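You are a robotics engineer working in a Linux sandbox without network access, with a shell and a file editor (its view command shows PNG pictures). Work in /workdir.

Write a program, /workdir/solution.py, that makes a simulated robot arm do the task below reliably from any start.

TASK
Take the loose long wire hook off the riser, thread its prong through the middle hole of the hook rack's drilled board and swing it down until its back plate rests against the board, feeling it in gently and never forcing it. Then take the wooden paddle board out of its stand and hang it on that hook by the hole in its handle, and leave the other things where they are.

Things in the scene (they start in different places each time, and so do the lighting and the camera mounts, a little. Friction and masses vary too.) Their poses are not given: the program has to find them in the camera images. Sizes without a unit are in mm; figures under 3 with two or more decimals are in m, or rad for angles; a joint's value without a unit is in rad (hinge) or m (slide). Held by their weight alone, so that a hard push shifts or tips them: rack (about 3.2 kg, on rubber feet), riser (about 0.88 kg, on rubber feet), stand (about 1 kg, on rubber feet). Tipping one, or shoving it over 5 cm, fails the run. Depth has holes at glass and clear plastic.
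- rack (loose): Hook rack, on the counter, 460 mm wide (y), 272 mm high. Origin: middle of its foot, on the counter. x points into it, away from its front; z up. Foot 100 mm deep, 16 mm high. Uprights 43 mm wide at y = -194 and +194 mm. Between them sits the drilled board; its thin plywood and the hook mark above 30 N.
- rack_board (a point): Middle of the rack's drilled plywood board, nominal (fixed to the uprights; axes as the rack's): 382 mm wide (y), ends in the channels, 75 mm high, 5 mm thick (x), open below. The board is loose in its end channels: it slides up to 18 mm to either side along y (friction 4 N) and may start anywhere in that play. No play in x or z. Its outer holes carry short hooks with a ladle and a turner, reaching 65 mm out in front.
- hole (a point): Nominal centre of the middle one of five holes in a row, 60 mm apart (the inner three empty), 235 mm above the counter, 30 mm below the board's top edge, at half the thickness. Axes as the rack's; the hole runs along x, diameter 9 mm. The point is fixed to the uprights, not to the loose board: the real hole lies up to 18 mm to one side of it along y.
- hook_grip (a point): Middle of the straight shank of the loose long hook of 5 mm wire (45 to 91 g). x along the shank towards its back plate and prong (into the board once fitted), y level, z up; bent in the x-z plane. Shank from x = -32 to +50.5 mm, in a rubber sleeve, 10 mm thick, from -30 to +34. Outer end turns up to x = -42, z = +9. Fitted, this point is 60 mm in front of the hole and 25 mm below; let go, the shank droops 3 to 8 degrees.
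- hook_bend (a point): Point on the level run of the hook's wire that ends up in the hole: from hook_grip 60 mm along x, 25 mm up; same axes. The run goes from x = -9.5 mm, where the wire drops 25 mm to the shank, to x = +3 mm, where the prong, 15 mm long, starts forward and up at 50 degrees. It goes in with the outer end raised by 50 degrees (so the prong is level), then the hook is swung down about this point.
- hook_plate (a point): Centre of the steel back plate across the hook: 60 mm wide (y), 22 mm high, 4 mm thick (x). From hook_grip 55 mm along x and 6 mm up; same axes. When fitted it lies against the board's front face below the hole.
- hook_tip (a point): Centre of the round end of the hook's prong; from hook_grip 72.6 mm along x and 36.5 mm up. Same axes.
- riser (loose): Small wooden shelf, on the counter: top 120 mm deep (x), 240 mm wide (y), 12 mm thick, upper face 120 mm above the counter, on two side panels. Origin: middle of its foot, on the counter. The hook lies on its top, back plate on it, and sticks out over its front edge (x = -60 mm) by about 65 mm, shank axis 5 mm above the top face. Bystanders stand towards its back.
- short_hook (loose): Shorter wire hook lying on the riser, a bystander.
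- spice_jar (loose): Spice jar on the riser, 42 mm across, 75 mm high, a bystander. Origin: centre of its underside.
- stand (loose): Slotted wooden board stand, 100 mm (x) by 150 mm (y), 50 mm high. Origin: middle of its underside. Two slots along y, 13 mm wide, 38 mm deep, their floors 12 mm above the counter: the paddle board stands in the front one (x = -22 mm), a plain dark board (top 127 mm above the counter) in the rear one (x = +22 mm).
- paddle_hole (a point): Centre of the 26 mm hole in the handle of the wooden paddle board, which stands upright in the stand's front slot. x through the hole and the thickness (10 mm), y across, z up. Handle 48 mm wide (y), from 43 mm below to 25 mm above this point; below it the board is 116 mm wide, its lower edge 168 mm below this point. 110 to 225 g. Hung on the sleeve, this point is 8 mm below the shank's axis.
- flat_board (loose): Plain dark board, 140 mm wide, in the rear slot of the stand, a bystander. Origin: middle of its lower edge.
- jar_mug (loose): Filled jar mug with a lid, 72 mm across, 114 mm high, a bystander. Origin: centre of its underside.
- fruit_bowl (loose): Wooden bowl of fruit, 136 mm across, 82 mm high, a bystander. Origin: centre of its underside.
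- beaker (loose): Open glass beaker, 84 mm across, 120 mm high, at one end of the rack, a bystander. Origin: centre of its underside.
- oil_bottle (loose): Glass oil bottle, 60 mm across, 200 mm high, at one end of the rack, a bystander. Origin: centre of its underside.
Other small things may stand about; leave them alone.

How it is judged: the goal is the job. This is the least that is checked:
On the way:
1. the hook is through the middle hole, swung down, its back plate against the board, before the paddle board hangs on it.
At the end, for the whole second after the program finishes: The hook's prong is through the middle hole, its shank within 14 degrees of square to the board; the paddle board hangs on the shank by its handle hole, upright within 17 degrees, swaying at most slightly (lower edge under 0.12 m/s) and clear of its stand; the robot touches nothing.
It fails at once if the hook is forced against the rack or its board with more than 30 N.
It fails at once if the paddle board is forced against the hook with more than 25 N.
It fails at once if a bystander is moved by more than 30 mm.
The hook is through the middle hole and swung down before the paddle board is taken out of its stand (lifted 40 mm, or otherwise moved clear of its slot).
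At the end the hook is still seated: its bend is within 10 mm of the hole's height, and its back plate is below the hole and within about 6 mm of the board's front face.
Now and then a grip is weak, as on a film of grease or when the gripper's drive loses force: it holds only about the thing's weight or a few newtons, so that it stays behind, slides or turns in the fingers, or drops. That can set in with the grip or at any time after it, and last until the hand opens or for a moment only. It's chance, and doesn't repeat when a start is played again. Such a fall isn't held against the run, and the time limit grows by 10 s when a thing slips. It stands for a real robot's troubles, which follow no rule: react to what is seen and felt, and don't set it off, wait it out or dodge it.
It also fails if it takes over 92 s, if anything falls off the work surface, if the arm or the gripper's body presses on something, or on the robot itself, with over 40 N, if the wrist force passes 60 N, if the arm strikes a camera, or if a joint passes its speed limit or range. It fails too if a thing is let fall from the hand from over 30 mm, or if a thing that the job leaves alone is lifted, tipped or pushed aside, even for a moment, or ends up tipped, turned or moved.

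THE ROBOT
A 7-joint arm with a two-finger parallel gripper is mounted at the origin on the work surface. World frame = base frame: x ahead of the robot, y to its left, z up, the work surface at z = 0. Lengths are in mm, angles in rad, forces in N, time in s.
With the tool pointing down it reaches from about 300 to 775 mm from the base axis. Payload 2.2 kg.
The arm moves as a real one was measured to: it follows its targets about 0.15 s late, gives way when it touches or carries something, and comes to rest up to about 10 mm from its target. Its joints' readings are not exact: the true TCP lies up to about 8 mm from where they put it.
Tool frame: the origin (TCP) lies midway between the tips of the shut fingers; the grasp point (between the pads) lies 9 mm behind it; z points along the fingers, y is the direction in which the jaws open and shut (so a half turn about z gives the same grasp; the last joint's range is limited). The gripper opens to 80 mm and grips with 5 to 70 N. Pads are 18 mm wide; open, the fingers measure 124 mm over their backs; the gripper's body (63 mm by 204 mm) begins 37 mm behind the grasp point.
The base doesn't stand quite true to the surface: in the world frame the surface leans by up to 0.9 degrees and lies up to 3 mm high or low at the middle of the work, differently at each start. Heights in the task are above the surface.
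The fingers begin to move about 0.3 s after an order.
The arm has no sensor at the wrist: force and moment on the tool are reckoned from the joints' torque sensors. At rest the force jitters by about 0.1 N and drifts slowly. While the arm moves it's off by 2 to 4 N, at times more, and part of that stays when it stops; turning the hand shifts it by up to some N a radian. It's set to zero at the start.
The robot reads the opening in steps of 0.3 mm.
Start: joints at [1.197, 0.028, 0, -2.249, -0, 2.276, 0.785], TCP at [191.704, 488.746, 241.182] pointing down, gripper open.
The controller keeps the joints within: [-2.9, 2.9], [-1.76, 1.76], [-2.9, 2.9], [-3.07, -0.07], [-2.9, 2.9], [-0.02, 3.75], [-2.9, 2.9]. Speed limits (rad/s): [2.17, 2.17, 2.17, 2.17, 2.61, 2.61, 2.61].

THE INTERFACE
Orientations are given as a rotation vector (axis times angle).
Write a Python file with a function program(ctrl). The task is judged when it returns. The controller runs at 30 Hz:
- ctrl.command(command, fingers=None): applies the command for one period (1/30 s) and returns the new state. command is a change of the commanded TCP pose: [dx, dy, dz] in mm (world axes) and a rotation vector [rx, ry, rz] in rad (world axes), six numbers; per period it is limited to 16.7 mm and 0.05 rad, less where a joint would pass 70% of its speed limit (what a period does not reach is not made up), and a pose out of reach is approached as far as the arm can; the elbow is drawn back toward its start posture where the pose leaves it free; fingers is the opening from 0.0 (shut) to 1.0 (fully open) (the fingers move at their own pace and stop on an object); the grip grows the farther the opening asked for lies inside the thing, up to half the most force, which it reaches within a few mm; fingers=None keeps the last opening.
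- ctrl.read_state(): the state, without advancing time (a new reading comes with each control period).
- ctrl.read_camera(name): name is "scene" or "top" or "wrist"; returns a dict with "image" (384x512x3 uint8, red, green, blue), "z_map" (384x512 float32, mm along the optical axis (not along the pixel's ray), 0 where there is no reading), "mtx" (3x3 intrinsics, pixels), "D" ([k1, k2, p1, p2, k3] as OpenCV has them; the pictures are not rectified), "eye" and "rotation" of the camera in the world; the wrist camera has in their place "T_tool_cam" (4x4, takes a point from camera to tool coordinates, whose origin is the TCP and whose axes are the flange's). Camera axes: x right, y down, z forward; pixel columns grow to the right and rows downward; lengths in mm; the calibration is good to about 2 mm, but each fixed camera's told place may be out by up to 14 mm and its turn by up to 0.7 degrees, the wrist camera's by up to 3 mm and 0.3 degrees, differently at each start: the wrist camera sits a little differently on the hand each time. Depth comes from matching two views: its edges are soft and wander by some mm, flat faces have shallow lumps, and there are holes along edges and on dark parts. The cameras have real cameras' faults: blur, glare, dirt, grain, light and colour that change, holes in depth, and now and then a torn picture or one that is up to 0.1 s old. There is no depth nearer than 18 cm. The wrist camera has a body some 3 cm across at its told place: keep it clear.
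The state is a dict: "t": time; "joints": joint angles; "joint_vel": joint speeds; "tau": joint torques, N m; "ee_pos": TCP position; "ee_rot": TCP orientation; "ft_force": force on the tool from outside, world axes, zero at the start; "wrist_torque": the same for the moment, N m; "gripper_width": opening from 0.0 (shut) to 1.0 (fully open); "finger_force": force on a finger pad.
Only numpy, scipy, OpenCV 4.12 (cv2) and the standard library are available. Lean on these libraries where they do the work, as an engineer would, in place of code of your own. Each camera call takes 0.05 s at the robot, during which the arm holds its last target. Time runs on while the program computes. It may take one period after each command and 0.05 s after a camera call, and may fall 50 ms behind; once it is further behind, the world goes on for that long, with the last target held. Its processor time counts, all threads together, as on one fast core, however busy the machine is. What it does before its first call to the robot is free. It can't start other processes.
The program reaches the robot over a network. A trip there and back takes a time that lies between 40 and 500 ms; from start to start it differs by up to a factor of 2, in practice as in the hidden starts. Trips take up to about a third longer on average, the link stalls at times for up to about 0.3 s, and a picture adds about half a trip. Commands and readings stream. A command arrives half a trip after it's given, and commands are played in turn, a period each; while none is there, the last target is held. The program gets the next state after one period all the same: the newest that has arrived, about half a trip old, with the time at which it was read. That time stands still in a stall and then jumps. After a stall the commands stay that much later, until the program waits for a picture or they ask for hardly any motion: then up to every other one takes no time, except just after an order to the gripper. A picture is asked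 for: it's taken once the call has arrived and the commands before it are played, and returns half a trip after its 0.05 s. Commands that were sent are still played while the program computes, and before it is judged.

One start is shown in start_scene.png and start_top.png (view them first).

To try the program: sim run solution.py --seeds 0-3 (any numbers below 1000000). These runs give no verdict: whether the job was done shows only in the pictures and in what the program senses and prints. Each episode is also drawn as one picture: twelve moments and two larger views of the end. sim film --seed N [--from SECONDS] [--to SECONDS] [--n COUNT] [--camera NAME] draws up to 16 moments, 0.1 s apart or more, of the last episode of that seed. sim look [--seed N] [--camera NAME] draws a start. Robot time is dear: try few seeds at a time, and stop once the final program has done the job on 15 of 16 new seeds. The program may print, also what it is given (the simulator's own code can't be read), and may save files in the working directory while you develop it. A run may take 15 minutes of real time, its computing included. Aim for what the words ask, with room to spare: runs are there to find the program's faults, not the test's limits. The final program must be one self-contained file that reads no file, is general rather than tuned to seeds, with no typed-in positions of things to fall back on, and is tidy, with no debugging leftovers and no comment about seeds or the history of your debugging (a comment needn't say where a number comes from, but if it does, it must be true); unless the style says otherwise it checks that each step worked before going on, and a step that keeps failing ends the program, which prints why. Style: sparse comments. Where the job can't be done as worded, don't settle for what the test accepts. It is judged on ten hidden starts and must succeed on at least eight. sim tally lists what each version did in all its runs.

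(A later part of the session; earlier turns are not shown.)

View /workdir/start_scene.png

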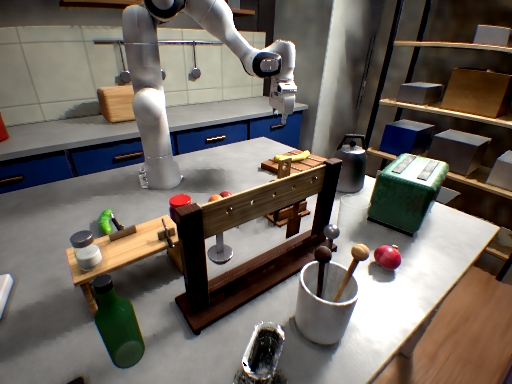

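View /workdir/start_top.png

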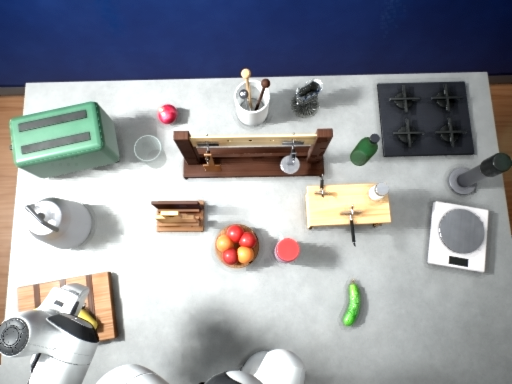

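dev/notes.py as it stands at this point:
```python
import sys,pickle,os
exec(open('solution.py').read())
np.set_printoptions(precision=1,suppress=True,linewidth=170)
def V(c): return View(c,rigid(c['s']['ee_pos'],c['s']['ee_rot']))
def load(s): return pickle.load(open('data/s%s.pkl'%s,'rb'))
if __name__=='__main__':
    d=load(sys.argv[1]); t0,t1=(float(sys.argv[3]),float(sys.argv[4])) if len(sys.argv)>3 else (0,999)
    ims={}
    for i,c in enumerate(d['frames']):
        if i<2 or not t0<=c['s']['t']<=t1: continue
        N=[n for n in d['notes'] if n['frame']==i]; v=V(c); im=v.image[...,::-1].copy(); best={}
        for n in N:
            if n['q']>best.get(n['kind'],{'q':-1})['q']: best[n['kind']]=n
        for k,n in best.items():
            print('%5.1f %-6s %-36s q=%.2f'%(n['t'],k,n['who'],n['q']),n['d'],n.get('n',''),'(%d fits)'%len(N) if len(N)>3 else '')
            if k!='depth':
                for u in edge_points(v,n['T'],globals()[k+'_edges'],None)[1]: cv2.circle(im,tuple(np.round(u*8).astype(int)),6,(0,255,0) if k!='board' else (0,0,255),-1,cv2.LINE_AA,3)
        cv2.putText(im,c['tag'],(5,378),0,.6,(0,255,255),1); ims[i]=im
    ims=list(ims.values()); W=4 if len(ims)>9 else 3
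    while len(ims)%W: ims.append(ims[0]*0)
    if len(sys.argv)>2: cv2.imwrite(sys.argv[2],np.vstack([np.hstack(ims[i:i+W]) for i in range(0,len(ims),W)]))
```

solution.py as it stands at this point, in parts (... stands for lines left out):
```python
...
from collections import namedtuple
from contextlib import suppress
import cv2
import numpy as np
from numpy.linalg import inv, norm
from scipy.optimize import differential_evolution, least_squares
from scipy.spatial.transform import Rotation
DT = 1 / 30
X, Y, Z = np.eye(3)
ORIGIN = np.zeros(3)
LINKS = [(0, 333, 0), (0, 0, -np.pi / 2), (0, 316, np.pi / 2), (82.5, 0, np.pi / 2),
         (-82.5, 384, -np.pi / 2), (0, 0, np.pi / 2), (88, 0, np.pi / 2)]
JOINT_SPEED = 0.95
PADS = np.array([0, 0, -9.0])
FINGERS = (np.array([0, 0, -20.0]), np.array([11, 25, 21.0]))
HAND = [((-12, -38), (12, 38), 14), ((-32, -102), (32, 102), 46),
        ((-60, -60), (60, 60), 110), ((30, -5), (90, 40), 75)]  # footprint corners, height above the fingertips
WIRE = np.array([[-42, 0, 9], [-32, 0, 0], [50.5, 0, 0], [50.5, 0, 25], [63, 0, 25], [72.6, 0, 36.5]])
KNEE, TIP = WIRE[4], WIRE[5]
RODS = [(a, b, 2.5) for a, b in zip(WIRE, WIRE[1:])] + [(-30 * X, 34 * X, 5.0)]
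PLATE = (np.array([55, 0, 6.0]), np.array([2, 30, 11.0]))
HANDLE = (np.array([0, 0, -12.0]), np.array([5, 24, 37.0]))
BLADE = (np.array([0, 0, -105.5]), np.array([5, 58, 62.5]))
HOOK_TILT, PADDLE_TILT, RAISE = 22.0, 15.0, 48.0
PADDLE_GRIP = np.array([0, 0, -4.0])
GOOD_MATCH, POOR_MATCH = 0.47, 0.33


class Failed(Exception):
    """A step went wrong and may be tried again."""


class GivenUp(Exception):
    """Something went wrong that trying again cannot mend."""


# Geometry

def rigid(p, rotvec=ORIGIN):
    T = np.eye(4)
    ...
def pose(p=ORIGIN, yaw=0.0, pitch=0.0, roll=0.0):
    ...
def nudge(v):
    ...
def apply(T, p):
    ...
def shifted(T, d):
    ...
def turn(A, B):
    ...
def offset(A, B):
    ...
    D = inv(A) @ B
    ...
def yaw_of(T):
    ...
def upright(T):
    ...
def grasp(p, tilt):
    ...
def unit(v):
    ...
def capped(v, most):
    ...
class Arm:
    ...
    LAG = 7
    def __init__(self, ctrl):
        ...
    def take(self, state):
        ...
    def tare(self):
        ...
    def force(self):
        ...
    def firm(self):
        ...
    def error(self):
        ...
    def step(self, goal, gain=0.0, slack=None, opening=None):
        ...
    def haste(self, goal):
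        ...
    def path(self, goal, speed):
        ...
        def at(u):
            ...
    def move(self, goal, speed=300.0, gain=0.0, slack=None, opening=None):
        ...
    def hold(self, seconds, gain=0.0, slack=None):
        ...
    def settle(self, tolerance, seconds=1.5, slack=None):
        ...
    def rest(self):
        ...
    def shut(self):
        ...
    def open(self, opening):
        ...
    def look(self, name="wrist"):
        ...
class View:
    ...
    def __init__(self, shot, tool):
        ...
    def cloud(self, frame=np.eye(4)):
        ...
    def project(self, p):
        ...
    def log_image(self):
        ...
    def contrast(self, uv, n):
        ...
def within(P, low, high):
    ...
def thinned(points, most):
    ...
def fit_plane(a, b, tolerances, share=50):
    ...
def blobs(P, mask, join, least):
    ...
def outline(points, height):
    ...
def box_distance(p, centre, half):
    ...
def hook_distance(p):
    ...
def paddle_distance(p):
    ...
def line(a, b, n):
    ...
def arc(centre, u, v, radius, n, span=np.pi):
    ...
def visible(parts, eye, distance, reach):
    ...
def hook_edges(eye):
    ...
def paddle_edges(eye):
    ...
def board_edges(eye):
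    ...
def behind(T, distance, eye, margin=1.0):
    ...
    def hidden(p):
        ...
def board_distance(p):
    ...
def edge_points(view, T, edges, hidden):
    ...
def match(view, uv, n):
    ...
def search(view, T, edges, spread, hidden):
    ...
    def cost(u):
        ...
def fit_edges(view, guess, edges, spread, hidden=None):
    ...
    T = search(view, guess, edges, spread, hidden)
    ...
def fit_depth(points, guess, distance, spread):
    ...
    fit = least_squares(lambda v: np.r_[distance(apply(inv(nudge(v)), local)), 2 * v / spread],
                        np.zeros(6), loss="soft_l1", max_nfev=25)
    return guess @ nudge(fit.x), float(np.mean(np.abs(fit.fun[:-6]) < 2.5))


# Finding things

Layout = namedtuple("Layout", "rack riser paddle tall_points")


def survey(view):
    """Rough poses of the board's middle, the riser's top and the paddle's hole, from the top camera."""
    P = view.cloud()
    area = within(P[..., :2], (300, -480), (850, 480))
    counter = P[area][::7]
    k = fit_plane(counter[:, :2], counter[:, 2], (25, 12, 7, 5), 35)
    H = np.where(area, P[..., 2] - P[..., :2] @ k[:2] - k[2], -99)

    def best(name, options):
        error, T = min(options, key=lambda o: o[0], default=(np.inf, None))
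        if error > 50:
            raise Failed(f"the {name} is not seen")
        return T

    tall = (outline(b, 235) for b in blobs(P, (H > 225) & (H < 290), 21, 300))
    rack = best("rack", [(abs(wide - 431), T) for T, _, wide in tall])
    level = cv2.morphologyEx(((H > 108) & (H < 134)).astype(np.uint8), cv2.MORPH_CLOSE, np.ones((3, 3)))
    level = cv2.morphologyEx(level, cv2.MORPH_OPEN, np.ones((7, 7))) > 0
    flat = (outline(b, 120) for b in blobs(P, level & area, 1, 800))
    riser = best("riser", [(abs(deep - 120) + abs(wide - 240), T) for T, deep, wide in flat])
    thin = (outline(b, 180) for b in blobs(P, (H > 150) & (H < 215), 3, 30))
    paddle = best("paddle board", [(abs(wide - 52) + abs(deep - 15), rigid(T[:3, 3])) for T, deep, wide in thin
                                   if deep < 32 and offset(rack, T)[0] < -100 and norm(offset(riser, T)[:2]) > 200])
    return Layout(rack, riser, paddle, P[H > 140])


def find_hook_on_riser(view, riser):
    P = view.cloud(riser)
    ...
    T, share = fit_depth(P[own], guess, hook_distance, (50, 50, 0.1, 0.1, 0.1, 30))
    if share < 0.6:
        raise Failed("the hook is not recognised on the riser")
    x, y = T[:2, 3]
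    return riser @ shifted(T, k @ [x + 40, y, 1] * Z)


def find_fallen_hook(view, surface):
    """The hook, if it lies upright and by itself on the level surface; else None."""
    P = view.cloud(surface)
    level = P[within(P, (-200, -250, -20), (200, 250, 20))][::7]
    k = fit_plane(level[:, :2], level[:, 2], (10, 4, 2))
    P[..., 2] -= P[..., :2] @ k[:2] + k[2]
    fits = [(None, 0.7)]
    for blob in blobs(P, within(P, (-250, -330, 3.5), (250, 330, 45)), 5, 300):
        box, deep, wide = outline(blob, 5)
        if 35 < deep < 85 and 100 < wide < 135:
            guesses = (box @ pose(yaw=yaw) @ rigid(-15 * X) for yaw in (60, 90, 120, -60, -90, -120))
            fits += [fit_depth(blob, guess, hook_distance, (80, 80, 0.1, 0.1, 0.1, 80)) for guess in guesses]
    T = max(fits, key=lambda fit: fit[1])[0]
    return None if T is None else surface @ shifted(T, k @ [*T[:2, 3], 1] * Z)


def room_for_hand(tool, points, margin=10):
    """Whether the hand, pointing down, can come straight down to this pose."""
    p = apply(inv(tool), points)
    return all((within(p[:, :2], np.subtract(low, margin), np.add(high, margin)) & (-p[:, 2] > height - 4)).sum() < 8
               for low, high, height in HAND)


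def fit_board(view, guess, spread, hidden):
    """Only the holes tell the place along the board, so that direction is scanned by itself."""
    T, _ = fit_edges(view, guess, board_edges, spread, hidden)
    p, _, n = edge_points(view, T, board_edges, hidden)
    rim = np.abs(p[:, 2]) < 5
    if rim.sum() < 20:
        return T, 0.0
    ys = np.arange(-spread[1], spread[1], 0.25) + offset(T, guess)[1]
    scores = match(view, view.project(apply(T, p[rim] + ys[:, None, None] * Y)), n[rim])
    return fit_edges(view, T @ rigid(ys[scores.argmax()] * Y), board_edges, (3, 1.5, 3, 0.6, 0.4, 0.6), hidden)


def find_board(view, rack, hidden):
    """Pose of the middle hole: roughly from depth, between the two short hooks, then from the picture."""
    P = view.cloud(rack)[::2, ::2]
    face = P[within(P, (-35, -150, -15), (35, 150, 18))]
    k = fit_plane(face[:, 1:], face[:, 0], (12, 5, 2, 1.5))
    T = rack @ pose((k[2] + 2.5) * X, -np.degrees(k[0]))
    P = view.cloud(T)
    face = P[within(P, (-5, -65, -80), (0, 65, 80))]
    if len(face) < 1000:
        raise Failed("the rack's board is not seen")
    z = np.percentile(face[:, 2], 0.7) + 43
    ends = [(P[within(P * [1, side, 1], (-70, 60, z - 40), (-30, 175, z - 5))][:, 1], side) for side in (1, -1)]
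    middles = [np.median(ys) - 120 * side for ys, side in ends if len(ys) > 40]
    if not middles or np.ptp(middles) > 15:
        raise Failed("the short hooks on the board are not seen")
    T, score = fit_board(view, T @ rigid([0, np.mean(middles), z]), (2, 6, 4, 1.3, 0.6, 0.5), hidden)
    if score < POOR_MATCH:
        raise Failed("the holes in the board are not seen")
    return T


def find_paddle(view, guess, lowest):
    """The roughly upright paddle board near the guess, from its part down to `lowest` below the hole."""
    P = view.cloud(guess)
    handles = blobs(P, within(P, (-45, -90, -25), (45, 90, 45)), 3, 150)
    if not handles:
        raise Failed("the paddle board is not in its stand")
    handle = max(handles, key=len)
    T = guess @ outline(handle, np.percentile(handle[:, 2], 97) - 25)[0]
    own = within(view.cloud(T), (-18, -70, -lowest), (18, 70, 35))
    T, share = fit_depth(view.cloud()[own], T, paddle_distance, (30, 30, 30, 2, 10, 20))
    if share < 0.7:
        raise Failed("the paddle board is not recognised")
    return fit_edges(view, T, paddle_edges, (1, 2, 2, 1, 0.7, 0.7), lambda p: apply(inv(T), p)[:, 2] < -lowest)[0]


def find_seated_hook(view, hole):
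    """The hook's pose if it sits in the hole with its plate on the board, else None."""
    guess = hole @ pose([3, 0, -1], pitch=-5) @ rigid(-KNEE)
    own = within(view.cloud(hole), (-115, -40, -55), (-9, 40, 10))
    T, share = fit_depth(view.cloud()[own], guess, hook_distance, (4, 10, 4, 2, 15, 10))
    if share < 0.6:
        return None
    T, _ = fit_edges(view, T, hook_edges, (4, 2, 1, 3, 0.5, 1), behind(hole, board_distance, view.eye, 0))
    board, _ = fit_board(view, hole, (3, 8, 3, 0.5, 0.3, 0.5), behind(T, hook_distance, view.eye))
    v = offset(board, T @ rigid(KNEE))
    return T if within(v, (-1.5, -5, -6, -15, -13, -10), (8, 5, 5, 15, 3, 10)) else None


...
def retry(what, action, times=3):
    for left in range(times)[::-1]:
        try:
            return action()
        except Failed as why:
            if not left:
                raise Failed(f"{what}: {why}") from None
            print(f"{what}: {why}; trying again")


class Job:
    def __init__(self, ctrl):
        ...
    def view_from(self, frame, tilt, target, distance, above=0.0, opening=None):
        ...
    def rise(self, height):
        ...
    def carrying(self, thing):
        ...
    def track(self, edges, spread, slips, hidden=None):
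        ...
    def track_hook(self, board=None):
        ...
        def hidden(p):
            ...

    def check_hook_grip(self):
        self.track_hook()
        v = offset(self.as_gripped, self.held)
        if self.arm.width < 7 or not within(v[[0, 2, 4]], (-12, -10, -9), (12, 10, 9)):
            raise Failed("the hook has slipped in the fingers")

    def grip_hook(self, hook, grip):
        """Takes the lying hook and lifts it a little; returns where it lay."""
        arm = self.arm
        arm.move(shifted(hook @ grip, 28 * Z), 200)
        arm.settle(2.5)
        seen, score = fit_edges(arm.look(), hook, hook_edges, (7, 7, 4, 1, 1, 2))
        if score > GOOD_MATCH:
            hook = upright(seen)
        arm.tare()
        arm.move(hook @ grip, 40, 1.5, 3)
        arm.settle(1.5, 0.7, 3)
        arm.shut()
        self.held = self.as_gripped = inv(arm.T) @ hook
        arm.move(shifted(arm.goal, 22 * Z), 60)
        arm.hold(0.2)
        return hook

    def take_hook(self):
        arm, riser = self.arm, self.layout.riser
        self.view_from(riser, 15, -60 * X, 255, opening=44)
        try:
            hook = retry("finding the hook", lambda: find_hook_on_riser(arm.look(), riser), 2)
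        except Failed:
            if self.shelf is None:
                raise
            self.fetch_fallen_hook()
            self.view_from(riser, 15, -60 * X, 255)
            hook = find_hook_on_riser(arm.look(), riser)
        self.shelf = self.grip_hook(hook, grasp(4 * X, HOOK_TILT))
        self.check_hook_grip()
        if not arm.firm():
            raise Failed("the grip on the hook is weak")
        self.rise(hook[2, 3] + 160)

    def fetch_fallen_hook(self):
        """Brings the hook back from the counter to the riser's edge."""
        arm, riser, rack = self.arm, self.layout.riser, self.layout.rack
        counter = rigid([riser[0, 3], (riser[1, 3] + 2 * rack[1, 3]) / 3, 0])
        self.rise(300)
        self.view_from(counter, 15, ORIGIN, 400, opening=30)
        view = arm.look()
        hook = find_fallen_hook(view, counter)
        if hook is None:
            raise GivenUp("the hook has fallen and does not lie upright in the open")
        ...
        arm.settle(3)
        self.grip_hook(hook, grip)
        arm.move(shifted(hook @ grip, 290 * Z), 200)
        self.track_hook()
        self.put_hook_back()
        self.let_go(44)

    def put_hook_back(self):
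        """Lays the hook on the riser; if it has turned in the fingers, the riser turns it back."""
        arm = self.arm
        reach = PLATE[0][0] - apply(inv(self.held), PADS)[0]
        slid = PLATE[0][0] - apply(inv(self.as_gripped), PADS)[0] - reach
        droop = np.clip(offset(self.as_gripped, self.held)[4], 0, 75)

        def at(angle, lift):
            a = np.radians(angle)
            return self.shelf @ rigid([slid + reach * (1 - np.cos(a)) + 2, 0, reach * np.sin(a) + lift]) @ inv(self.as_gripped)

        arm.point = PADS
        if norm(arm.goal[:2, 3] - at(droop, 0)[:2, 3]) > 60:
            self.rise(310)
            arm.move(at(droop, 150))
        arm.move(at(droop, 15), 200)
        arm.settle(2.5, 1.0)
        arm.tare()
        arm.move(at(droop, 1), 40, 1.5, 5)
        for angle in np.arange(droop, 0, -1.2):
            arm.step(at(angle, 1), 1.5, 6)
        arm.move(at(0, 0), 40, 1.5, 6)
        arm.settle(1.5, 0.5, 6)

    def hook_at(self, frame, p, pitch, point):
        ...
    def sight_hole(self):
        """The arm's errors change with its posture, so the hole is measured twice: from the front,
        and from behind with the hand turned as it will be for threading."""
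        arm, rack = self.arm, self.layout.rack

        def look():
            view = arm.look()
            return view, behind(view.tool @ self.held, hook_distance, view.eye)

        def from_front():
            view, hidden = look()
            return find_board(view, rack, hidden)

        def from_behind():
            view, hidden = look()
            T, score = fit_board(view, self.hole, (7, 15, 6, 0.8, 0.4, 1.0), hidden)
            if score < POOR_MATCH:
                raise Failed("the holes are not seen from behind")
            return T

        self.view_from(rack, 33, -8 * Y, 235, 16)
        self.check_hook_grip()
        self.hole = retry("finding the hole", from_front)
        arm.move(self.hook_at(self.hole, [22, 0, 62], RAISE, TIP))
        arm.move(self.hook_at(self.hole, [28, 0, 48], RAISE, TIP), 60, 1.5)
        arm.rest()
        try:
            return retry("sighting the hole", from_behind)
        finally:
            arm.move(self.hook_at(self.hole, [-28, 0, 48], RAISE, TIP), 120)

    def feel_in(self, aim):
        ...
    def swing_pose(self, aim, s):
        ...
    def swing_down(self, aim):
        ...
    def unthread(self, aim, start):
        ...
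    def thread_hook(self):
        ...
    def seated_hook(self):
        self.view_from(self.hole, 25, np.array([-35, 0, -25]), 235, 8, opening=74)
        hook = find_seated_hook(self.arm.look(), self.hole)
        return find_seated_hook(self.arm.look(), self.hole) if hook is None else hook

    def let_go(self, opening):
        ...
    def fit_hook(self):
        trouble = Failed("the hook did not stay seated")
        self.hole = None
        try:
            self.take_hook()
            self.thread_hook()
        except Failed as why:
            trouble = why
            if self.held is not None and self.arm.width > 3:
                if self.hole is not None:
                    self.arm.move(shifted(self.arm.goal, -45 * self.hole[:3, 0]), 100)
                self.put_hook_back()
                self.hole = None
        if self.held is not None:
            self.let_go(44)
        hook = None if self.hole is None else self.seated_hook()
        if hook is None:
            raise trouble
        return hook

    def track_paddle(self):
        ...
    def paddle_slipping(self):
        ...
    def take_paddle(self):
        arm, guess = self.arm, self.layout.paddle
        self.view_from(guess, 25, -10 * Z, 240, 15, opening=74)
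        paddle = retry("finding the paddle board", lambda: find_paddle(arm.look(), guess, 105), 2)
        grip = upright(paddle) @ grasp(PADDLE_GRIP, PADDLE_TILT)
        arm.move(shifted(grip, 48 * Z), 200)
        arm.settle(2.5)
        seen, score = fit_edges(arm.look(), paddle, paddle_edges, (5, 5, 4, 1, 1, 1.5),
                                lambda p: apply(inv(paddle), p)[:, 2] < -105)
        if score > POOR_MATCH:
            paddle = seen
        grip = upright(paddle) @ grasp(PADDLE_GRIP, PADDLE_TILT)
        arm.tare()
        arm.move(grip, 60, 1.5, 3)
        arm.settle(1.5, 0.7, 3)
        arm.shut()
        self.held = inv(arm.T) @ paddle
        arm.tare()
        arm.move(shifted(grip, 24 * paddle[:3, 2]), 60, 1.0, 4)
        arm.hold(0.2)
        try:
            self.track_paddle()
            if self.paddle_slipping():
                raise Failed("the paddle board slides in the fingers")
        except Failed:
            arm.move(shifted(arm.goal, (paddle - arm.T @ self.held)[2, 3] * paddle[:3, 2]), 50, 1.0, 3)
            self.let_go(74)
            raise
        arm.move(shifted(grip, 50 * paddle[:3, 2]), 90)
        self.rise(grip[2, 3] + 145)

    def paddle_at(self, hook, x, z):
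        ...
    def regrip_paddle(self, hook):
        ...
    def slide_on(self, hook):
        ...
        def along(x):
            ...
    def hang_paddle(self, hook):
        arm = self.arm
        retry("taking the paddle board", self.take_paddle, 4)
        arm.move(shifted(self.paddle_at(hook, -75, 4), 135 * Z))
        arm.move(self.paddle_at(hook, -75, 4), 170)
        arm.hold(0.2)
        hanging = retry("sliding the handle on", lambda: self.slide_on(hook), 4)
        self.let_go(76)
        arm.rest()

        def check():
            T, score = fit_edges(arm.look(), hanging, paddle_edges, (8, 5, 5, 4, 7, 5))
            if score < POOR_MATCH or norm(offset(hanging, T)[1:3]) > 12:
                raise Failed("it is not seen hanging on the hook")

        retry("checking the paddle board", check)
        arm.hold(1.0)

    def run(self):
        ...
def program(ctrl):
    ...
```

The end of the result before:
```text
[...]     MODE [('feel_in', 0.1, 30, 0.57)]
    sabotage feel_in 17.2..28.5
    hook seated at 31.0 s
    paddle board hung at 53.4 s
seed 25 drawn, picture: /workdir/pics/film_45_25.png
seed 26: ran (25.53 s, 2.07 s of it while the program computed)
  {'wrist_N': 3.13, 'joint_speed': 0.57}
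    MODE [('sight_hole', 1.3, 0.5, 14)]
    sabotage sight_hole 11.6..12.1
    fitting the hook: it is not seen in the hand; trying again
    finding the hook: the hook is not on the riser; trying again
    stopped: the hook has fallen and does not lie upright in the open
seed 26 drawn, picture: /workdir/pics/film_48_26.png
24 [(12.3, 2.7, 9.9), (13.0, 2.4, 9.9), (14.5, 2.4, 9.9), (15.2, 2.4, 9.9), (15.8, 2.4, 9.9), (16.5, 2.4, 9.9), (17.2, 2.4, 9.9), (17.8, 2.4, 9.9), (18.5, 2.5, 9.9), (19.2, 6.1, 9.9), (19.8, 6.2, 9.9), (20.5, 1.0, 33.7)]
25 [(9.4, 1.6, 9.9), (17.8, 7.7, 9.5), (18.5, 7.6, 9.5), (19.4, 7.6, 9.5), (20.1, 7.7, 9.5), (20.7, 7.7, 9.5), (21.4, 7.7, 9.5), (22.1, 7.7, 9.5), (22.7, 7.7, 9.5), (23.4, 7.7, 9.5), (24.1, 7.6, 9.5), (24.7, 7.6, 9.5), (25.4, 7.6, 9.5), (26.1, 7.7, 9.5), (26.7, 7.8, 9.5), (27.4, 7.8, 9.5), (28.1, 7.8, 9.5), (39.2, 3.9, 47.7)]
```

```bash
cd /workdir; python3 dev/notes.py 24 /tmp/a.png 10 32; python3 dev/re.txt; python3 dev/notes.py 20 /tmp/c1.png 21 26;  python3 dev/notes.py 26 /tmp/c2.png 22 26; python3 -c "
import cv2,numpy as np; cv2.imwrite('/tmp/a.png',np.vstack([cv2.imread('/tmp/%s.png'%i) for i in ('a','c1','c2')]))"
```

View /tmp/a.png

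```text
 10.6 hook   track_hook<check_hook_grip           q=0.60 [ 0.9  1.7  0.6  0.7  0.  -0.6]  
 13.5 hook   track_hook<check_hook_grip           q=0.34 [ 2.5 -2.8 -0.1  1.3  5.   0.1]  
 13.7 hook   track_hook<check_hook_grip           q=0.66 [-1.4 -0.2 -0.3 -0.3  7.  -0.2]  (14 fits)
 23.3 depth  find_hook_on_riser<take_hook         q=0.95 [ 0.4 -0.7 -0.3  0.   0.  -0.2] 2355 
 25.8 hook   grip_hook<take_hook                  q=0.61 [ 2.5  2.5 -1.1  0.1  0.   0.5]  
 29.5 hook   track_hook<check_hook_grip           q=0.60 [ 1.2  2.7  0.9  0.5 -0.9 -0.7]  
[512.2   1.5  12.5] -50.72379270595124 [654.7  -9.2 235. ]
wrist 25 (-32, -102) 382 [-41.9  78.2 -83.1] [  9.4 111.9 -42. ]
wrist 10 (-32, -102) 588 [-41.9  78.2 -83.1] [ 24.4 111.9 -42. ]
wrist 0 (-32, -102) 708 [-41.8  78.2 -83.1] [ 34.4 111.9 -42. ]
wrist -20 (-32, -102) 877 [-41.9  78.2 -83.1] [ 41.9 111.9 -42.1]
 22.9 depth  find_fallen_hook<fetch_fallen_hook   q=0.87 [-10.9  -2.   -0.5   0.    0.1 -13.1] 1352 (6 fits)
 23.8 depth  find_fallen_hook<fetch_fallen_hook   q=0.42 [-10.   -4.8   7.6  -0.   -4.3  14.1] 1311 (6 fits)
```

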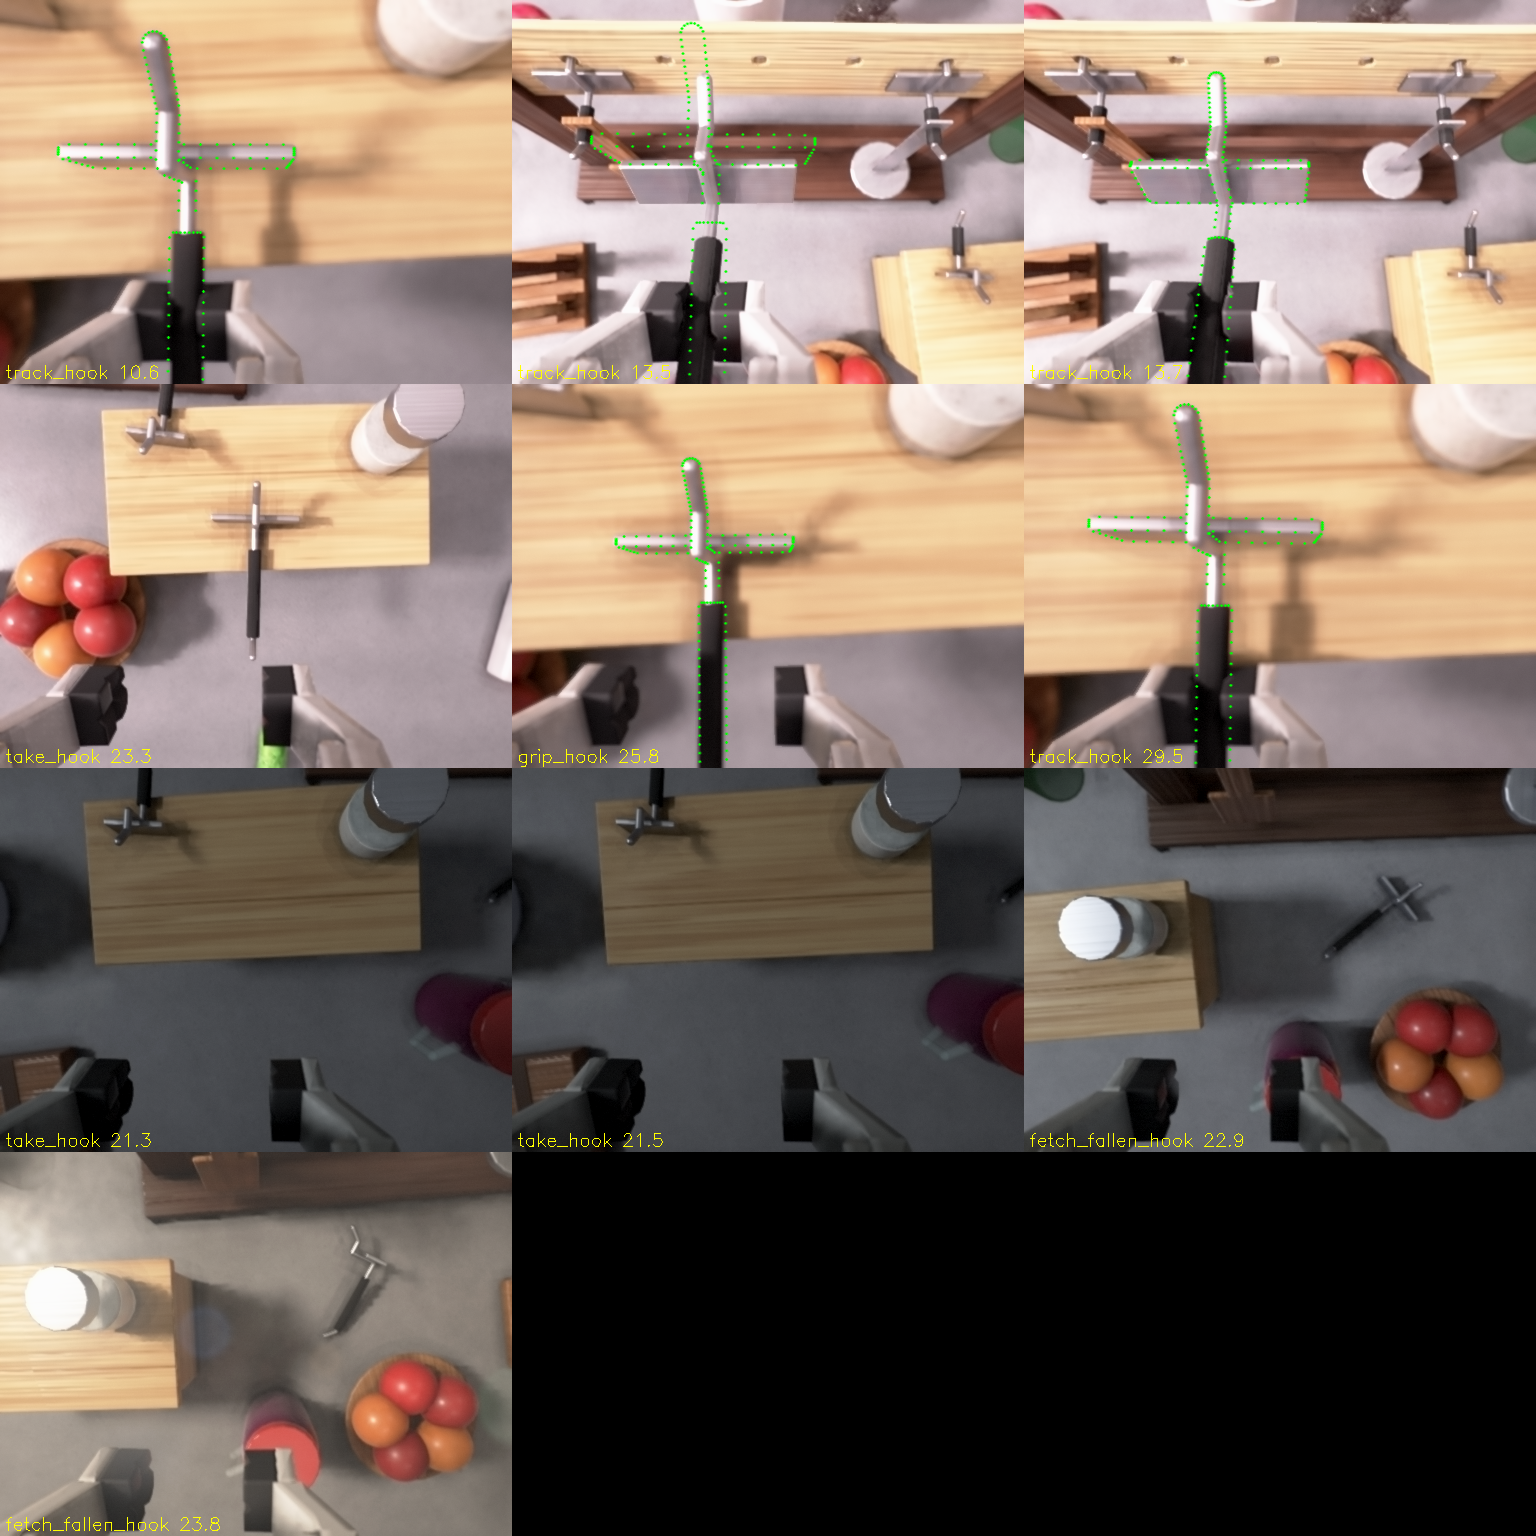

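```bash
cd /workdir; python3 - <<'E'
import re
s=open('solution.py').read()
def cut(a,b):
    global s
    i=s.index(a); j=s.index(b,i); s=s[:i]+s[j:]
def rep(a,b):
    global s
    assert a in s,a
    s=s.replace(a,b)
cut("HAND = [","\nWIRE = ")
rep('"rack riser paddle tall_points"','"rack riser paddle"'); rep(", P[H > 140])",")")
cut("def find_fallen_hook","def fit_board")
cut("    def grip_hook","    def put_hook_back")
rep("    def put_hook_back",'''    def take_hook(self):
        arm, riser = self.arm, self.layout.riser
        self.view_from(riser, 15, -60 * X, 255, opening=44)
        hook = retry("finding the hook", lambda: find_hook_on_riser(arm.look(), riser))
        grip = grasp(4 * X, HOOK_TILT)
        arm.move(shifted(hook @ grip, 28 * Z), 200)
        arm.settle(2.5)
        seen, score = fit_edges(arm.look(), hook, hook_edges, (7, 7, 4, 1, 1, 2))
        self.shelf = hook = upright(seen) if score > GOOD_MATCH else hook
        arm.tare()
        arm.move(hook @ grip, 40, 1.5, 3)
        arm.settle(1.5, 0.7, 3)
        arm.shut()
        self.held = self.as_gripped = inv(arm.T) @ hook
        arm.move(shifted(arm.goal, 22 * Z), 60)
        arm.hold(0.2)
        self.check_hook_grip()
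        if not arm.firm():
            raise Failed("the grip on the hook is weak")
        self.rise(hook[2, 3] + 160)

    def put_hook_back''')
rep('''                raise Failed(f"{what}: {why}") from None''','''                raise GivenUp(f"{what}: {why}") from None''')
rep('''"""Something went wrong that trying again cannot mend."""''','''"""A step keeps failing, or trying it again cannot help."""''')
rep('''            return self.shelf @ rigid([slid + reach * (1 - np.cos(a)) + 2, 0, reach * np.sin(a) + lift]) @ inv(self.as_gripped)
''','''            about_plate = [slid + reach * (1 - np.cos(a)) + 2, 0, reach * np.sin(a) + lift]
            return self.shelf @ rigid(about_plate) @ inv(self.as_gripped)
''')
rep('''        try:
            return retry("sighting the hole", from_behind)
        finally:
            arm.move(self.hook_at(self.hole, [-28, 0, 48], RAISE, TIP), 120)
''','''        sighted = retry("sighting the hole", from_behind)
        arm.move(self.hook_at(self.hole, [-28, 0, 48], RAISE, TIP), 120)
        return sighted
''')
rep('''        hook = find_seated_hook(self.arm.look(), self.hole)
        return find_seated_hook(self.arm.look(), self.hole) if hook is None else hook
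''','''        sightings = (find_seated_hook(self.arm.look(), self.hole) for _ in range(3))
        return next((hook for hook in sightings if hook is not None), None)
''')
rep("(-1.5, -5, -6, -15, -13, -10)","(-4, -5, -6, -15, -13, -10)")
rep("if error > 50:","if error > 90:")
rep('''        trouble = Failed("the hook did not stay seated")
''','''        if self.held is not None:
            raise GivenUp("the hook could not be laid back on the riser")
        trouble = Failed("the hook did not stay seated")
''')
rep('''        arm.move(shifted(grip, 50 * paddle[:3, 2]), 90)
        self.rise(grip[2, 3] + 145)
''','''        return paddle
''')
rep('''        retry("taking the paddle board", self.take_paddle, 4)
''','''        paddle = retry("taking the paddle board", self.take_paddle, 4)
        arm.move(shifted(arm.goal, 26 * paddle[:3, 2]), 90)
        self.rise(paddle[2, 3] + 135)
''')
rep('''        arm, guess = self.arm, self.layout.paddle
''','''        arm, guess = self.arm, self.layout.paddle
        if self.held is not None:
            raise GivenUp("the paddle board is stuck in its stand")
''')
rep("find_paddle(arm.look(), guess, 105), 2)","find_paddle(arm.look(), guess))")
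rep('''def find_paddle(view, guess, lowest):
    """The roughly upright paddle board near the guess, from its part down to `lowest` below the hole."""
''','''def in_stand(paddle):
    return lambda p: apply(inv(paddle), p)[:, 2] < -105


def find_paddle(view, guess):
''')
rep("(-18, -70, -lowest)","(-18, -70, -105)"); rep("lambda p: apply(inv(T), p)[:, 2] < -lowest)","in_stand(T))")
rep(""",
                                lambda p: apply(inv(paddle), p)[:, 2] < -105)""",", in_stand(paddle))")
open('solution.py','w').write(s)
E
cat > dev/re.txt <<'E'
import sys; exec(open('dev/notes.py').read().split("if __name__")[0])
for s in range(3,27):
    if not os.path.exists('data/s%d.pkl'%s): continue
    d=load(s); L=survey(V(d['frames'][0])); N=[n for n in d['notes'] if n['who'].startswith('find_seated')]
    if not N: continue
    H=[n for n in N if n['kind']=='hook'][-1]; hole=[n for n in d['notes'] if n['who'].startswith('find_board')][-1]['T']
    v=V(d['frames'][H['frame']]); T=find_seated_hook(v,hole); B=fit_board(v,hole,(3,8,3,.5,.3,.5),behind(T,hook_distance,v.eye))[0]
    print(s,offset(B,T@rigid(KNEE)),'plate foot',apply(inv(B)@T,np.array([57,0,-5.]))[0].round(1),'rack',offset(L.rack,hole)[[0,1,2,5]])
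E
python3 dev/re.txt; awk 'length>120{print FNR": "length}' solution.py; wc -l solution.py; sed -n '/^# The job/,$p' solution.py
```

```text
3 [-0.6 -0.6 -0.5 -0.6 -6.4 -0.2] plate foot -3.2 rack [-4.3 -2.7  5.8  1.1]
4 [ 0.3 -0.8 -2.3 -2.1 -5.6 -0.4] plate foot -2.8 rack [7.  6.7 5.6 1.7]
5 [ 0.8 -0.3 -2.6 -1.3 -5.5  0.6] plate foot -2.3 rack [ -0.1 -11.6   4.7   1.6]
6 [ 0.6 -0.5 -2.8 -1.8 -5.2  0.7] plate foot -2.7 rack [ 0.1 17.3  8.7 -0.4]
7 [ 0.5 -1.2 -1.8 -2.3 -5.8 -0.2] plate foot -2.4 rack [-6.2 -5.5  7.9  0.5]
8 [-0.4 -0.9 -1.3 -2.  -5.7 -0.5] plate foot -3.4 rack [-6.2 25.4  4.8  0.8]
9 [ 1.  -0.1 -3.7 -0.3 -5.2  0.1] plate foot -2.3 rack [-18.8   1.9   4.4   1.4]
10 [ 0.6 -1.3 -2.6  0.2 -5.2  0.1] plate foot -2.7 rack [-4.3  3.2  3.7  0.7]
11 [-0.2 -0.3 -1.3 -1.8 -6.   0.3] plate foot -3.1 rack [  9.6 -11.2   1.3   1.5]
12 [-0.2  0.2 -1.7 -5.5 -6.4  0.4] plate foot -2.8 rack [ -1.8 -17.3  10.1   1.3]
13 [ 0.2 -0.8 -3.6 -4.5 -5.8 -0.7] plate foot -2.8 rack [-12.4 -25.6   5.8   0.3]
14 [-0.2 -0.7 -1.8 -0.  -6.1 -0.2] plate foot -3.0 rack [ 1.3 -9.6  6.  -0.5]
15 [-0.2 -0.7 -1.1 -0.6 -5.4  0. ] plate foot -3.3 rack [-4.4 -2.3  4.4  0.5]
16 [-0.2 -0.6 -1.8 -4.2 -5.7 -0. ] plate foot -3.2 rack [-0.4 15.8  8.7  1. ]
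17 [ 0.7 -0.9 -2.1 -1.4 -5.9  0.3] plate foot -2.1 rack [ 14.4 -21.6  10.4   1.7]
18 [ 0.3  0.1 -1.4 -1.2 -6.1  0.5] plate foot -2.5 rack [-8.3  5.7  9.8  0.7]
949 solution.py
# The job

def retry(what, action, times=3):
    for left in range(times)[::-1]:
        try:
            return action()
        except Failed as why:
            if not left:
                raise GivenUp(f"{what}: {why}") from None
            print(f"{what}: {why}; trying again")


class Job:
    def __init__(self, ctrl):
        self.arm = Arm(ctrl)
        self.layout = retry("survey", lambda: survey(self.arm.look("top")))
        self.mount = self.arm.look().mount
        self.held = self.as_gripped = self.shelf = self.hole = None

    def view_from(self, frame, tilt, target, distance, above=0.0, opening=None):
        """Brings the camera to see a point of the frame at an angle above the picture's middle."""
        T = upright(frame) @ grasp(ORIGIN, tilt)
        ray = np.array([0, -np.sin(np.radians(above)), np.cos(np.radians(above))])
        T = shifted(T, apply(frame, target) - apply(T @ self.mount, distance * ray))
        self.arm.point = PADS
        self.arm.move(T, 380, opening=opening)
        self.arm.rest()

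    def rise(self, height):
        self.arm.move(shifted(self.arm.goal, max(0, height - self.arm.goal[2, 3]) * Z))

    def carrying(self, thing):
        return thing @ inv(self.held)

    def track(self, edges, spread, slips, hidden=None):
        """Measures the held thing in the hand again, trying the possible slips if it seems to have moved."""
        best = (self.held, 0.0)
        for guesses in ([np.eye(4)], [np.eye(4)] + slips):
            view = self.arm.look()
            for slip in guesses:
                T, score = fit_edges(view, view.tool @ self.held @ slip, edges, spread, hidden)
                score -= 0.0 if np.allclose(slip, np.eye(4)) else 0.04
                best = max(best, (inv(view.tool) @ T, score), key=lambda b: b[1])
            if best[1] > GOOD_MATCH and np.abs(offset(self.held, best[0])).max() < 3.5:
                break
        if best[1] < POOR_MATCH:
            raise Failed("it is not seen in the hand")
        self.held = best[0]

    def track_hook(self, board=None):
        if self.arm.width < 3:
            raise Failed("the hook has left the hand")
        grip = apply(inv(self.held), PADS)
        slips = [pose(grip, pitch=a) @ rigid(x * X - grip) for a in (-12, 0, 12, 24, 38, 52, 68) for x in (0, 8)][1:]

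        def hidden(p):
            eye = apply(self.arm.T, self.mount[:3, 3])
            by_fingers = behind(self.arm.T, lambda q: box_distance(q, *FINGERS), eye)(p)
            return by_fingers if board is None else by_fingers | behind(board, board_distance, eye, 0)(p)

        self.track(hook_edges, (5, 4, 3, 3, 6, 1.5), slips, hidden)

    def check_hook_grip(self):
        self.track_hook()
        v = offset(self.as_gripped, self.held)
        if self.arm.width < 7 or not within(v[[0, 2, 4]], (-12, -10, -9), (12, 10, 9)):
            raise Failed("the hook has slipped in the fingers")

    def take_hook(self):
        arm, riser = self.arm, self.layout.riser
        self.view_from(riser, 15, -60 * X, 255, opening=44)
        hook = retry("finding the hook", lambda: find_hook_on_riser(arm.look(), riser))
        grip = grasp(4 * X, HOOK_TILT)
        arm.move(shifted(hook @ grip, 28 * Z), 200)
        arm.settle(2.5)
        seen, score = fit_edges(arm.look(), hook, hook_edges, (7, 7, 4, 1, 1, 2))
        self.shelf = hook = upright(seen) if score > GOOD_MATCH else hook
        arm.tare()
        arm.move(hook @ grip, 40, 1.5, 3)
        arm.settle(1.5, 0.7, 3)
        arm.shut()
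        self.held = self.as_gripped = inv(arm.T) @ hook
        arm.move(shifted(arm.goal, 22 * Z), 60)
        arm.hold(0.2)
        self.check_hook_grip()
        if not arm.firm():
            raise Failed("the grip on the hook is weak")
        self.rise(hook[2, 3] + 160)

    def put_hook_back(self):
        """Lays the hook on the riser; if it has turned in the fingers, the riser turns it back."""
        arm = self.arm
        reach = PLATE[0][0] - apply(inv(self.held), PADS)[0]
        slid = PLATE[0][0] - apply(inv(self.as_gripped), PADS)[0] - reach
        droop = np.clip(offset(self.as_gripped, self.held)[4], 0, 75)

        def at(angle, lift):
            a = np.radians(angle)
            about_plate = [slid + reach * (1 - np.cos(a)) + 2, 0, reach * np.sin(a) + lift]
            return self.shelf @ rigid(about_plate) @ inv(self.as_gripped)

        arm.point = PADS
        if norm(arm.goal[:2, 3] - at(droop, 0)[:2, 3]) > 60:
            self.rise(310)
            arm.move(at(droop, 150))
        arm.move(at(droop, 15), 200)
        arm.settle(2.5, 1.0)
        arm.tare()
        arm.move(at(droop, 1), 40, 1.5, 5)
        for angle in np.arange(droop, 0, -1.2):
            arm.step(at(angle, 1), 1.5, 6)
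        arm.move(at(0, 0), 40, 1.5, 6)
        arm.settle(1.5, 0.5, 6)

    def hook_at(self, frame, p, pitch, point):
        """Tool pose that puts a point of the hook at p in the frame."""
        self.arm.point = apply(self.held, point)
        return self.carrying(frame @ pose(p, pitch=pitch) @ rigid(-point))

    def sight_hole(self):
        """The arm's errors change with its posture, so the hole is measured twice: from the front,
        and from behind with the hand turned as it will be for threading."""
        arm, rack = self.arm, self.layout.rack

        def look():
            view = arm.look()
            return view, behind(view.tool @ self.held, hook_distance, view.eye)

        def from_front():
            view, hidden = look()
            return find_board(view, rack, hidden)

        def from_behind():
            view, hidden = look()
            T, score = fit_board(view, self.hole, (7, 15, 6, 0.8, 0.4, 1.0), hidden)
            if score < POOR_MATCH:
                raise Failed("the holes are not seen from behind")
            return T

        self.view_from(rack, 33, -8 * Y, 235, 16)
        self.check_hook_grip()
        self.hole = retry("finding the hole", from_front)
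        arm.move(self.hook_at(self.hole, [22, 0, 62], RAISE, TIP))
        arm.move(self.hook_at(self.hole, [28, 0, 48], RAISE, TIP), 60, 1.5)
        arm.rest()
        sighted = retry("sighting the hole", from_behind)
        arm.move(self.hook_at(self.hole, [-28, 0, 48], RAISE, TIP), 120)
        return sighted

    def feel_in(self, aim):
        """Slides the prong in; if it meets the board instead, backs off and returns False."""
        arm = self.arm
        arm.move(self.hook_at(aim, -27 * X, RAISE, TIP), 120)
        arm.settle(2, 1.0)
        self.check_hook_grip()
        x, waited = -27.0, 0
        while x < 11.5:
            if x < -9:
                arm.tare()
            if -10 < x < -7 and norm((arm.error() @ aim[:3, :3])[1:]) > 0.8 and waited < 40:
                waited += 1
                x += 0.04
            else:
                x += 0.55 if x < -12 else 0.28
            arm.step(self.hook_at(aim, x * X, RAISE, TIP), 1.8, 1.5)
            if arm.force() @ aim[:3, 0] < -5.5:
                break
        arm.hold(0.25, 1.0, 1.5)
        if apply(inv(aim) @ arm.T @ self.held, TIP)[0] > 6:
            return True
        arm.move(self.hook_at(aim, -27 * X, RAISE, TIP), 50)
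        return False

    def swing_pose(self, aim, s):
        """From threaded (0) to hanging level (1), turning about the wire in the hole."""
        frame = aim @ nudge(0.8 * s * offset(aim, self.hole))
        return self.hook_at(frame, [-2.3 + 4.8 * s, 0, -0.5], RAISE - (RAISE + 2) * s, KNEE)

    def swing_down(self, aim):
        arm = self.arm
        for u in np.linspace(0, 1, 105):
            s = u * u * (3 - 2 * u)
            arm.step(self.swing_pose(aim, s), 1.5, 2.5)
            if norm(arm.force()) > 13:
                self.unthread(aim, s)
                raise Failed("the hook jams in the hole")
        arm.hold(0.25, 1.5, 2.5)
        level, into = arm.goal, self.hole[:3, 0]
        for push in np.arange(0, 8, 0.25):
            if arm.force() @ into < -4:
                break
            arm.step(shifted(level, push * into), 1.0)
        arm.move(shifted(arm.goal, -2 * into), 20)
        try:
            self.track_hook(self.hole)
            v = offset(self.hole, arm.T @ self.held @ rigid(KNEE))
            if not within(v[:5], (-5, -9, -7, -15, -14), (10, 9, 7, 15, 14)):
                raise Failed("the hook has not followed the hand into its seat")
        except Failed:
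            self.unthread(aim, 1)
            raise

    def unthread(self, aim, start):
        for s in np.arange(start, 0, -0.015):
            self.arm.step(self.swing_pose(aim, s), 1.5, 2.5)
        self.arm.move(self.hook_at(aim, -35 * X, RAISE, TIP), 30, 1.5, 2.5)

    def thread_hook(self):
        sighted = self.sight_hole()
        for miss in (ORIGIN, 2.5 * Z, -2.5 * Z, 2.5 * Y, -2.5 * Y):
            aim = sighted @ rigid(miss)
            if self.feel_in(aim):
                return self.swing_down(aim)
            print("the prong met the board; trying beside that spot")
        raise Failed("the prong does not find the hole")

    def seated_hook(self):
        self.view_from(self.hole, 25, np.array([-35, 0, -25]), 235, 8, opening=74)
        sightings = (find_seated_hook(self.arm.look(), self.hole) for _ in range(3))
        return next((hook for hook in sightings if hook is not None), None)

    def let_go(self, opening):
        self.arm.open(opening)
        self.held = None
        self.arm.move(self.arm.goal @ rigid([-6, 0, -45]), 130)

    def fit_hook(self):
        if self.held is not None:
            raise GivenUp("the hook could not be laid back on the riser")
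        trouble = Failed("the hook did not stay seated")
        self.hole = None
        try:
            self.take_hook()
            self.thread_hook()
        except Failed as why:
            trouble = why
            if self.held is not None and self.arm.width > 3:
                if self.hole is not None:
                    self.arm.move(shifted(self.arm.goal, -45 * self.hole[:3, 0]), 100)
                self.put_hook_back()
                self.hole = None
        if self.held is not None:
            self.let_go(44)
        hook = None if self.hole is None else self.seated_hook()
        if hook is None:
            raise trouble
        return hook

    def track_paddle(self):
        if not 42 < self.arm.width < 54:
            raise Failed("the paddle board has left the hand")
        slips = [pose(z * Z, pitch=a) for z in (0, -10, -20) for a in (0, -9, 9)][1:]
        self.track(paddle_edges, (3, 4, 6, 3, 5, 2), slips)

    def paddle_slipping(self):
        v = offset(inv(grasp(PADDLE_GRIP, PADDLE_TILT)), self.held)
        return not self.arm.firm() or v[2] < -10 or abs(v[4]) > 9

    def take_paddle(self):
        arm, guess = self.arm, self.layout.paddle
        if self.held is not None:
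            raise GivenUp("the paddle board is stuck in its stand")
        self.view_from(guess, 25, -10 * Z, 240, 15, opening=74)
        paddle = retry("finding the paddle board", lambda: find_paddle(arm.look(), guess))
        grip = upright(paddle) @ grasp(PADDLE_GRIP, PADDLE_TILT)
        arm.move(shifted(grip, 48 * Z), 200)
        arm.settle(2.5)
        seen, score = fit_edges(arm.look(), paddle, paddle_edges, (5, 5, 4, 1, 1, 1.5), in_stand(paddle))
        if score > POOR_MATCH:
            paddle = seen
        grip = upright(paddle) @ grasp(PADDLE_GRIP, PADDLE_TILT)
        arm.tare()
        arm.move(grip, 60, 1.5, 3)
        arm.settle(1.5, 0.7, 3)
        arm.shut()
        self.held = inv(arm.T) @ paddle
        arm.tare()
        arm.move(shifted(grip, 24 * paddle[:3, 2]), 60, 1.0, 4)
        arm.hold(0.2)
        try:
            self.track_paddle()
            if self.paddle_slipping():
                raise Failed("the paddle board slides in the fingers")
        except Failed:
            arm.move(shifted(arm.goal, (paddle - arm.T @ self.held)[2, 3] * paddle[:3, 2]), 50, 1.0, 3)
            self.let_go(74)
            raise
        return paddle

    def paddle_at(self, hook, x, z):
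        self.arm.point = self.held[:3, 3]
        return self.carrying(pose(apply(hook, np.array([x, 0, z])), yaw_of(hook)))

    def regrip_paddle(self, hook):
        """Stands the paddle board on the counter, between the fingers, and takes it anew."""
        arm = self.arm
        standing = pose([*apply(hook, -88 * X)[:2], self.hole[2, 3] - 235 + 168], yaw_of(hook))
        arm.move(self.carrying(shifted(standing, 10 * Z)), 100, 1.5)
        arm.hold(0.25, 1.5)
        arm.tare()
        for z in np.arange(10, -10, -0.6):
            arm.step(self.carrying(shifted(standing, z * Z)), 1.5, 2)
            if arm.force()[2] > 3.5:
                break
        arm.hold(0.2, 1.5, 2)
        self.track_paddle()
        paddle = arm.T @ self.held
        arm.open(60)
        arm.move(upright(paddle) @ grasp(PADDLE_GRIP, PADDLE_TILT), 100)
        arm.shut()
        self.held = inv(arm.T) @ paddle
        arm.move(shifted(arm.goal, 15 * Z), 100)
        arm.move(self.paddle_at(hook, -75, 4), 100)
        arm.settle(2.5, 1.0)
        self.track_paddle()

    def slide_on(self, hook):
        """Passes the handle's hole over the hook's upturned end, and on to the middle of the sleeve."""
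        arm = self.arm
        if arm.width < 42:
            raise GivenUp("the paddle board has fallen from the hand")
        self.track_paddle()
        if self.paddle_slipping():
            print("the paddle board slips; taking it anew")
            self.regrip_paddle(hook)
        arm.move(self.paddle_at(hook, -75, 4), 60)
        arm.settle(2.5, 1.0)
        view = arm.look()
        hidden = behind(view.tool @ self.held, paddle_distance, view.eye)
        seen, score = fit_edges(view, hook, hook_edges, (4, 8, 0.5, 0.3, 0.3, 0.7), hidden)
        if score > GOOD_MATCH:
            hook = seen

        def along(x):
            return self.paddle_at(hook, x, np.interp(x, (-40, -22), (4, 0)))

        for x in np.r_[-75:-28:0.65, -28:2:0.9]:
            if x < -56:
                arm.tare()
            arm.step(along(x), 1.5, 2.5)
            if norm(arm.force()) > 7 or (x < -50 and not arm.firm()):
                break
        way_back = [along(back) for back in np.arange(x, -75, -1.0)]
        arm.hold(0.2, 1.0, 2.5)
        with suppress(Failed):
            self.track_paddle()
        at = offset(hook, arm.T @ self.held)
        if at[0] > -22 and norm(at[1:3]) < 14:
            arm.move(shifted(arm.goal, min(0, -7.5 - at[2]) * Z), 15, 1.5, 2.5)
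            arm.hold(0.35, 1.5, 2.5)
            return pose(apply(hook, np.array([at[0], 0, -8])), yaw_of(hook))
        for T in way_back:
            arm.step(T, 1.0, 2.5)
        raise Failed("the handle did not pass over the hook")

    def hang_paddle(self, hook):
        arm = self.arm
        paddle = retry("taking the paddle board", self.take_paddle, 4)
        arm.move(shifted(arm.goal, 26 * paddle[:3, 2]), 90)
        self.rise(paddle[2, 3] + 135)
        arm.move(shifted(self.paddle_at(hook, -75, 4), 135 * Z))
        arm.move(self.paddle_at(hook, -75, 4), 170)
        arm.hold(0.2)
        hanging = retry("sliding the handle on", lambda: self.slide_on(hook), 4)
        self.let_go(76)
        arm.rest()

        def check():
            T, score = fit_edges(arm.look(), hanging, paddle_edges, (8, 5, 5, 4, 7, 5))
            if score < POOR_MATCH or norm(offset(hanging, T)[1:3]) > 12:
                raise Failed("it is not seen hanging on the hook")

        retry("checking the paddle board", check)
        arm.hold(1.0)

    def run(self):
        self.arm.move(shifted(self.arm.goal, [30, -20, 70]))
        hook = retry("fitting the hook", self.fit_hook, 4)
        print(f"hook seated at {self.arm.t:.1f} s")
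        self.hang_paddle(hook)
        print(f"paddle board hung at {self.arm.t:.1f} s")


def program(ctrl):
    try:
        Job(ctrl).run()
    except (Failed, GivenUp) as why:
        print(f"stopped: {why}")
Traceback (most recent call last):
  File "/workdir/dev/re.txt", line 6, in <module>
    H=[n for n in N if n['kind']=='hook'][-1]; hole=[n for n in d['notes'] if n['who'].startswith('find_board')][-1]['T']
      ~~~~~~~~~~~~~~~~~~~~~~~~~~~~~~~~~~~^^^^
IndexError: list index out of range
```

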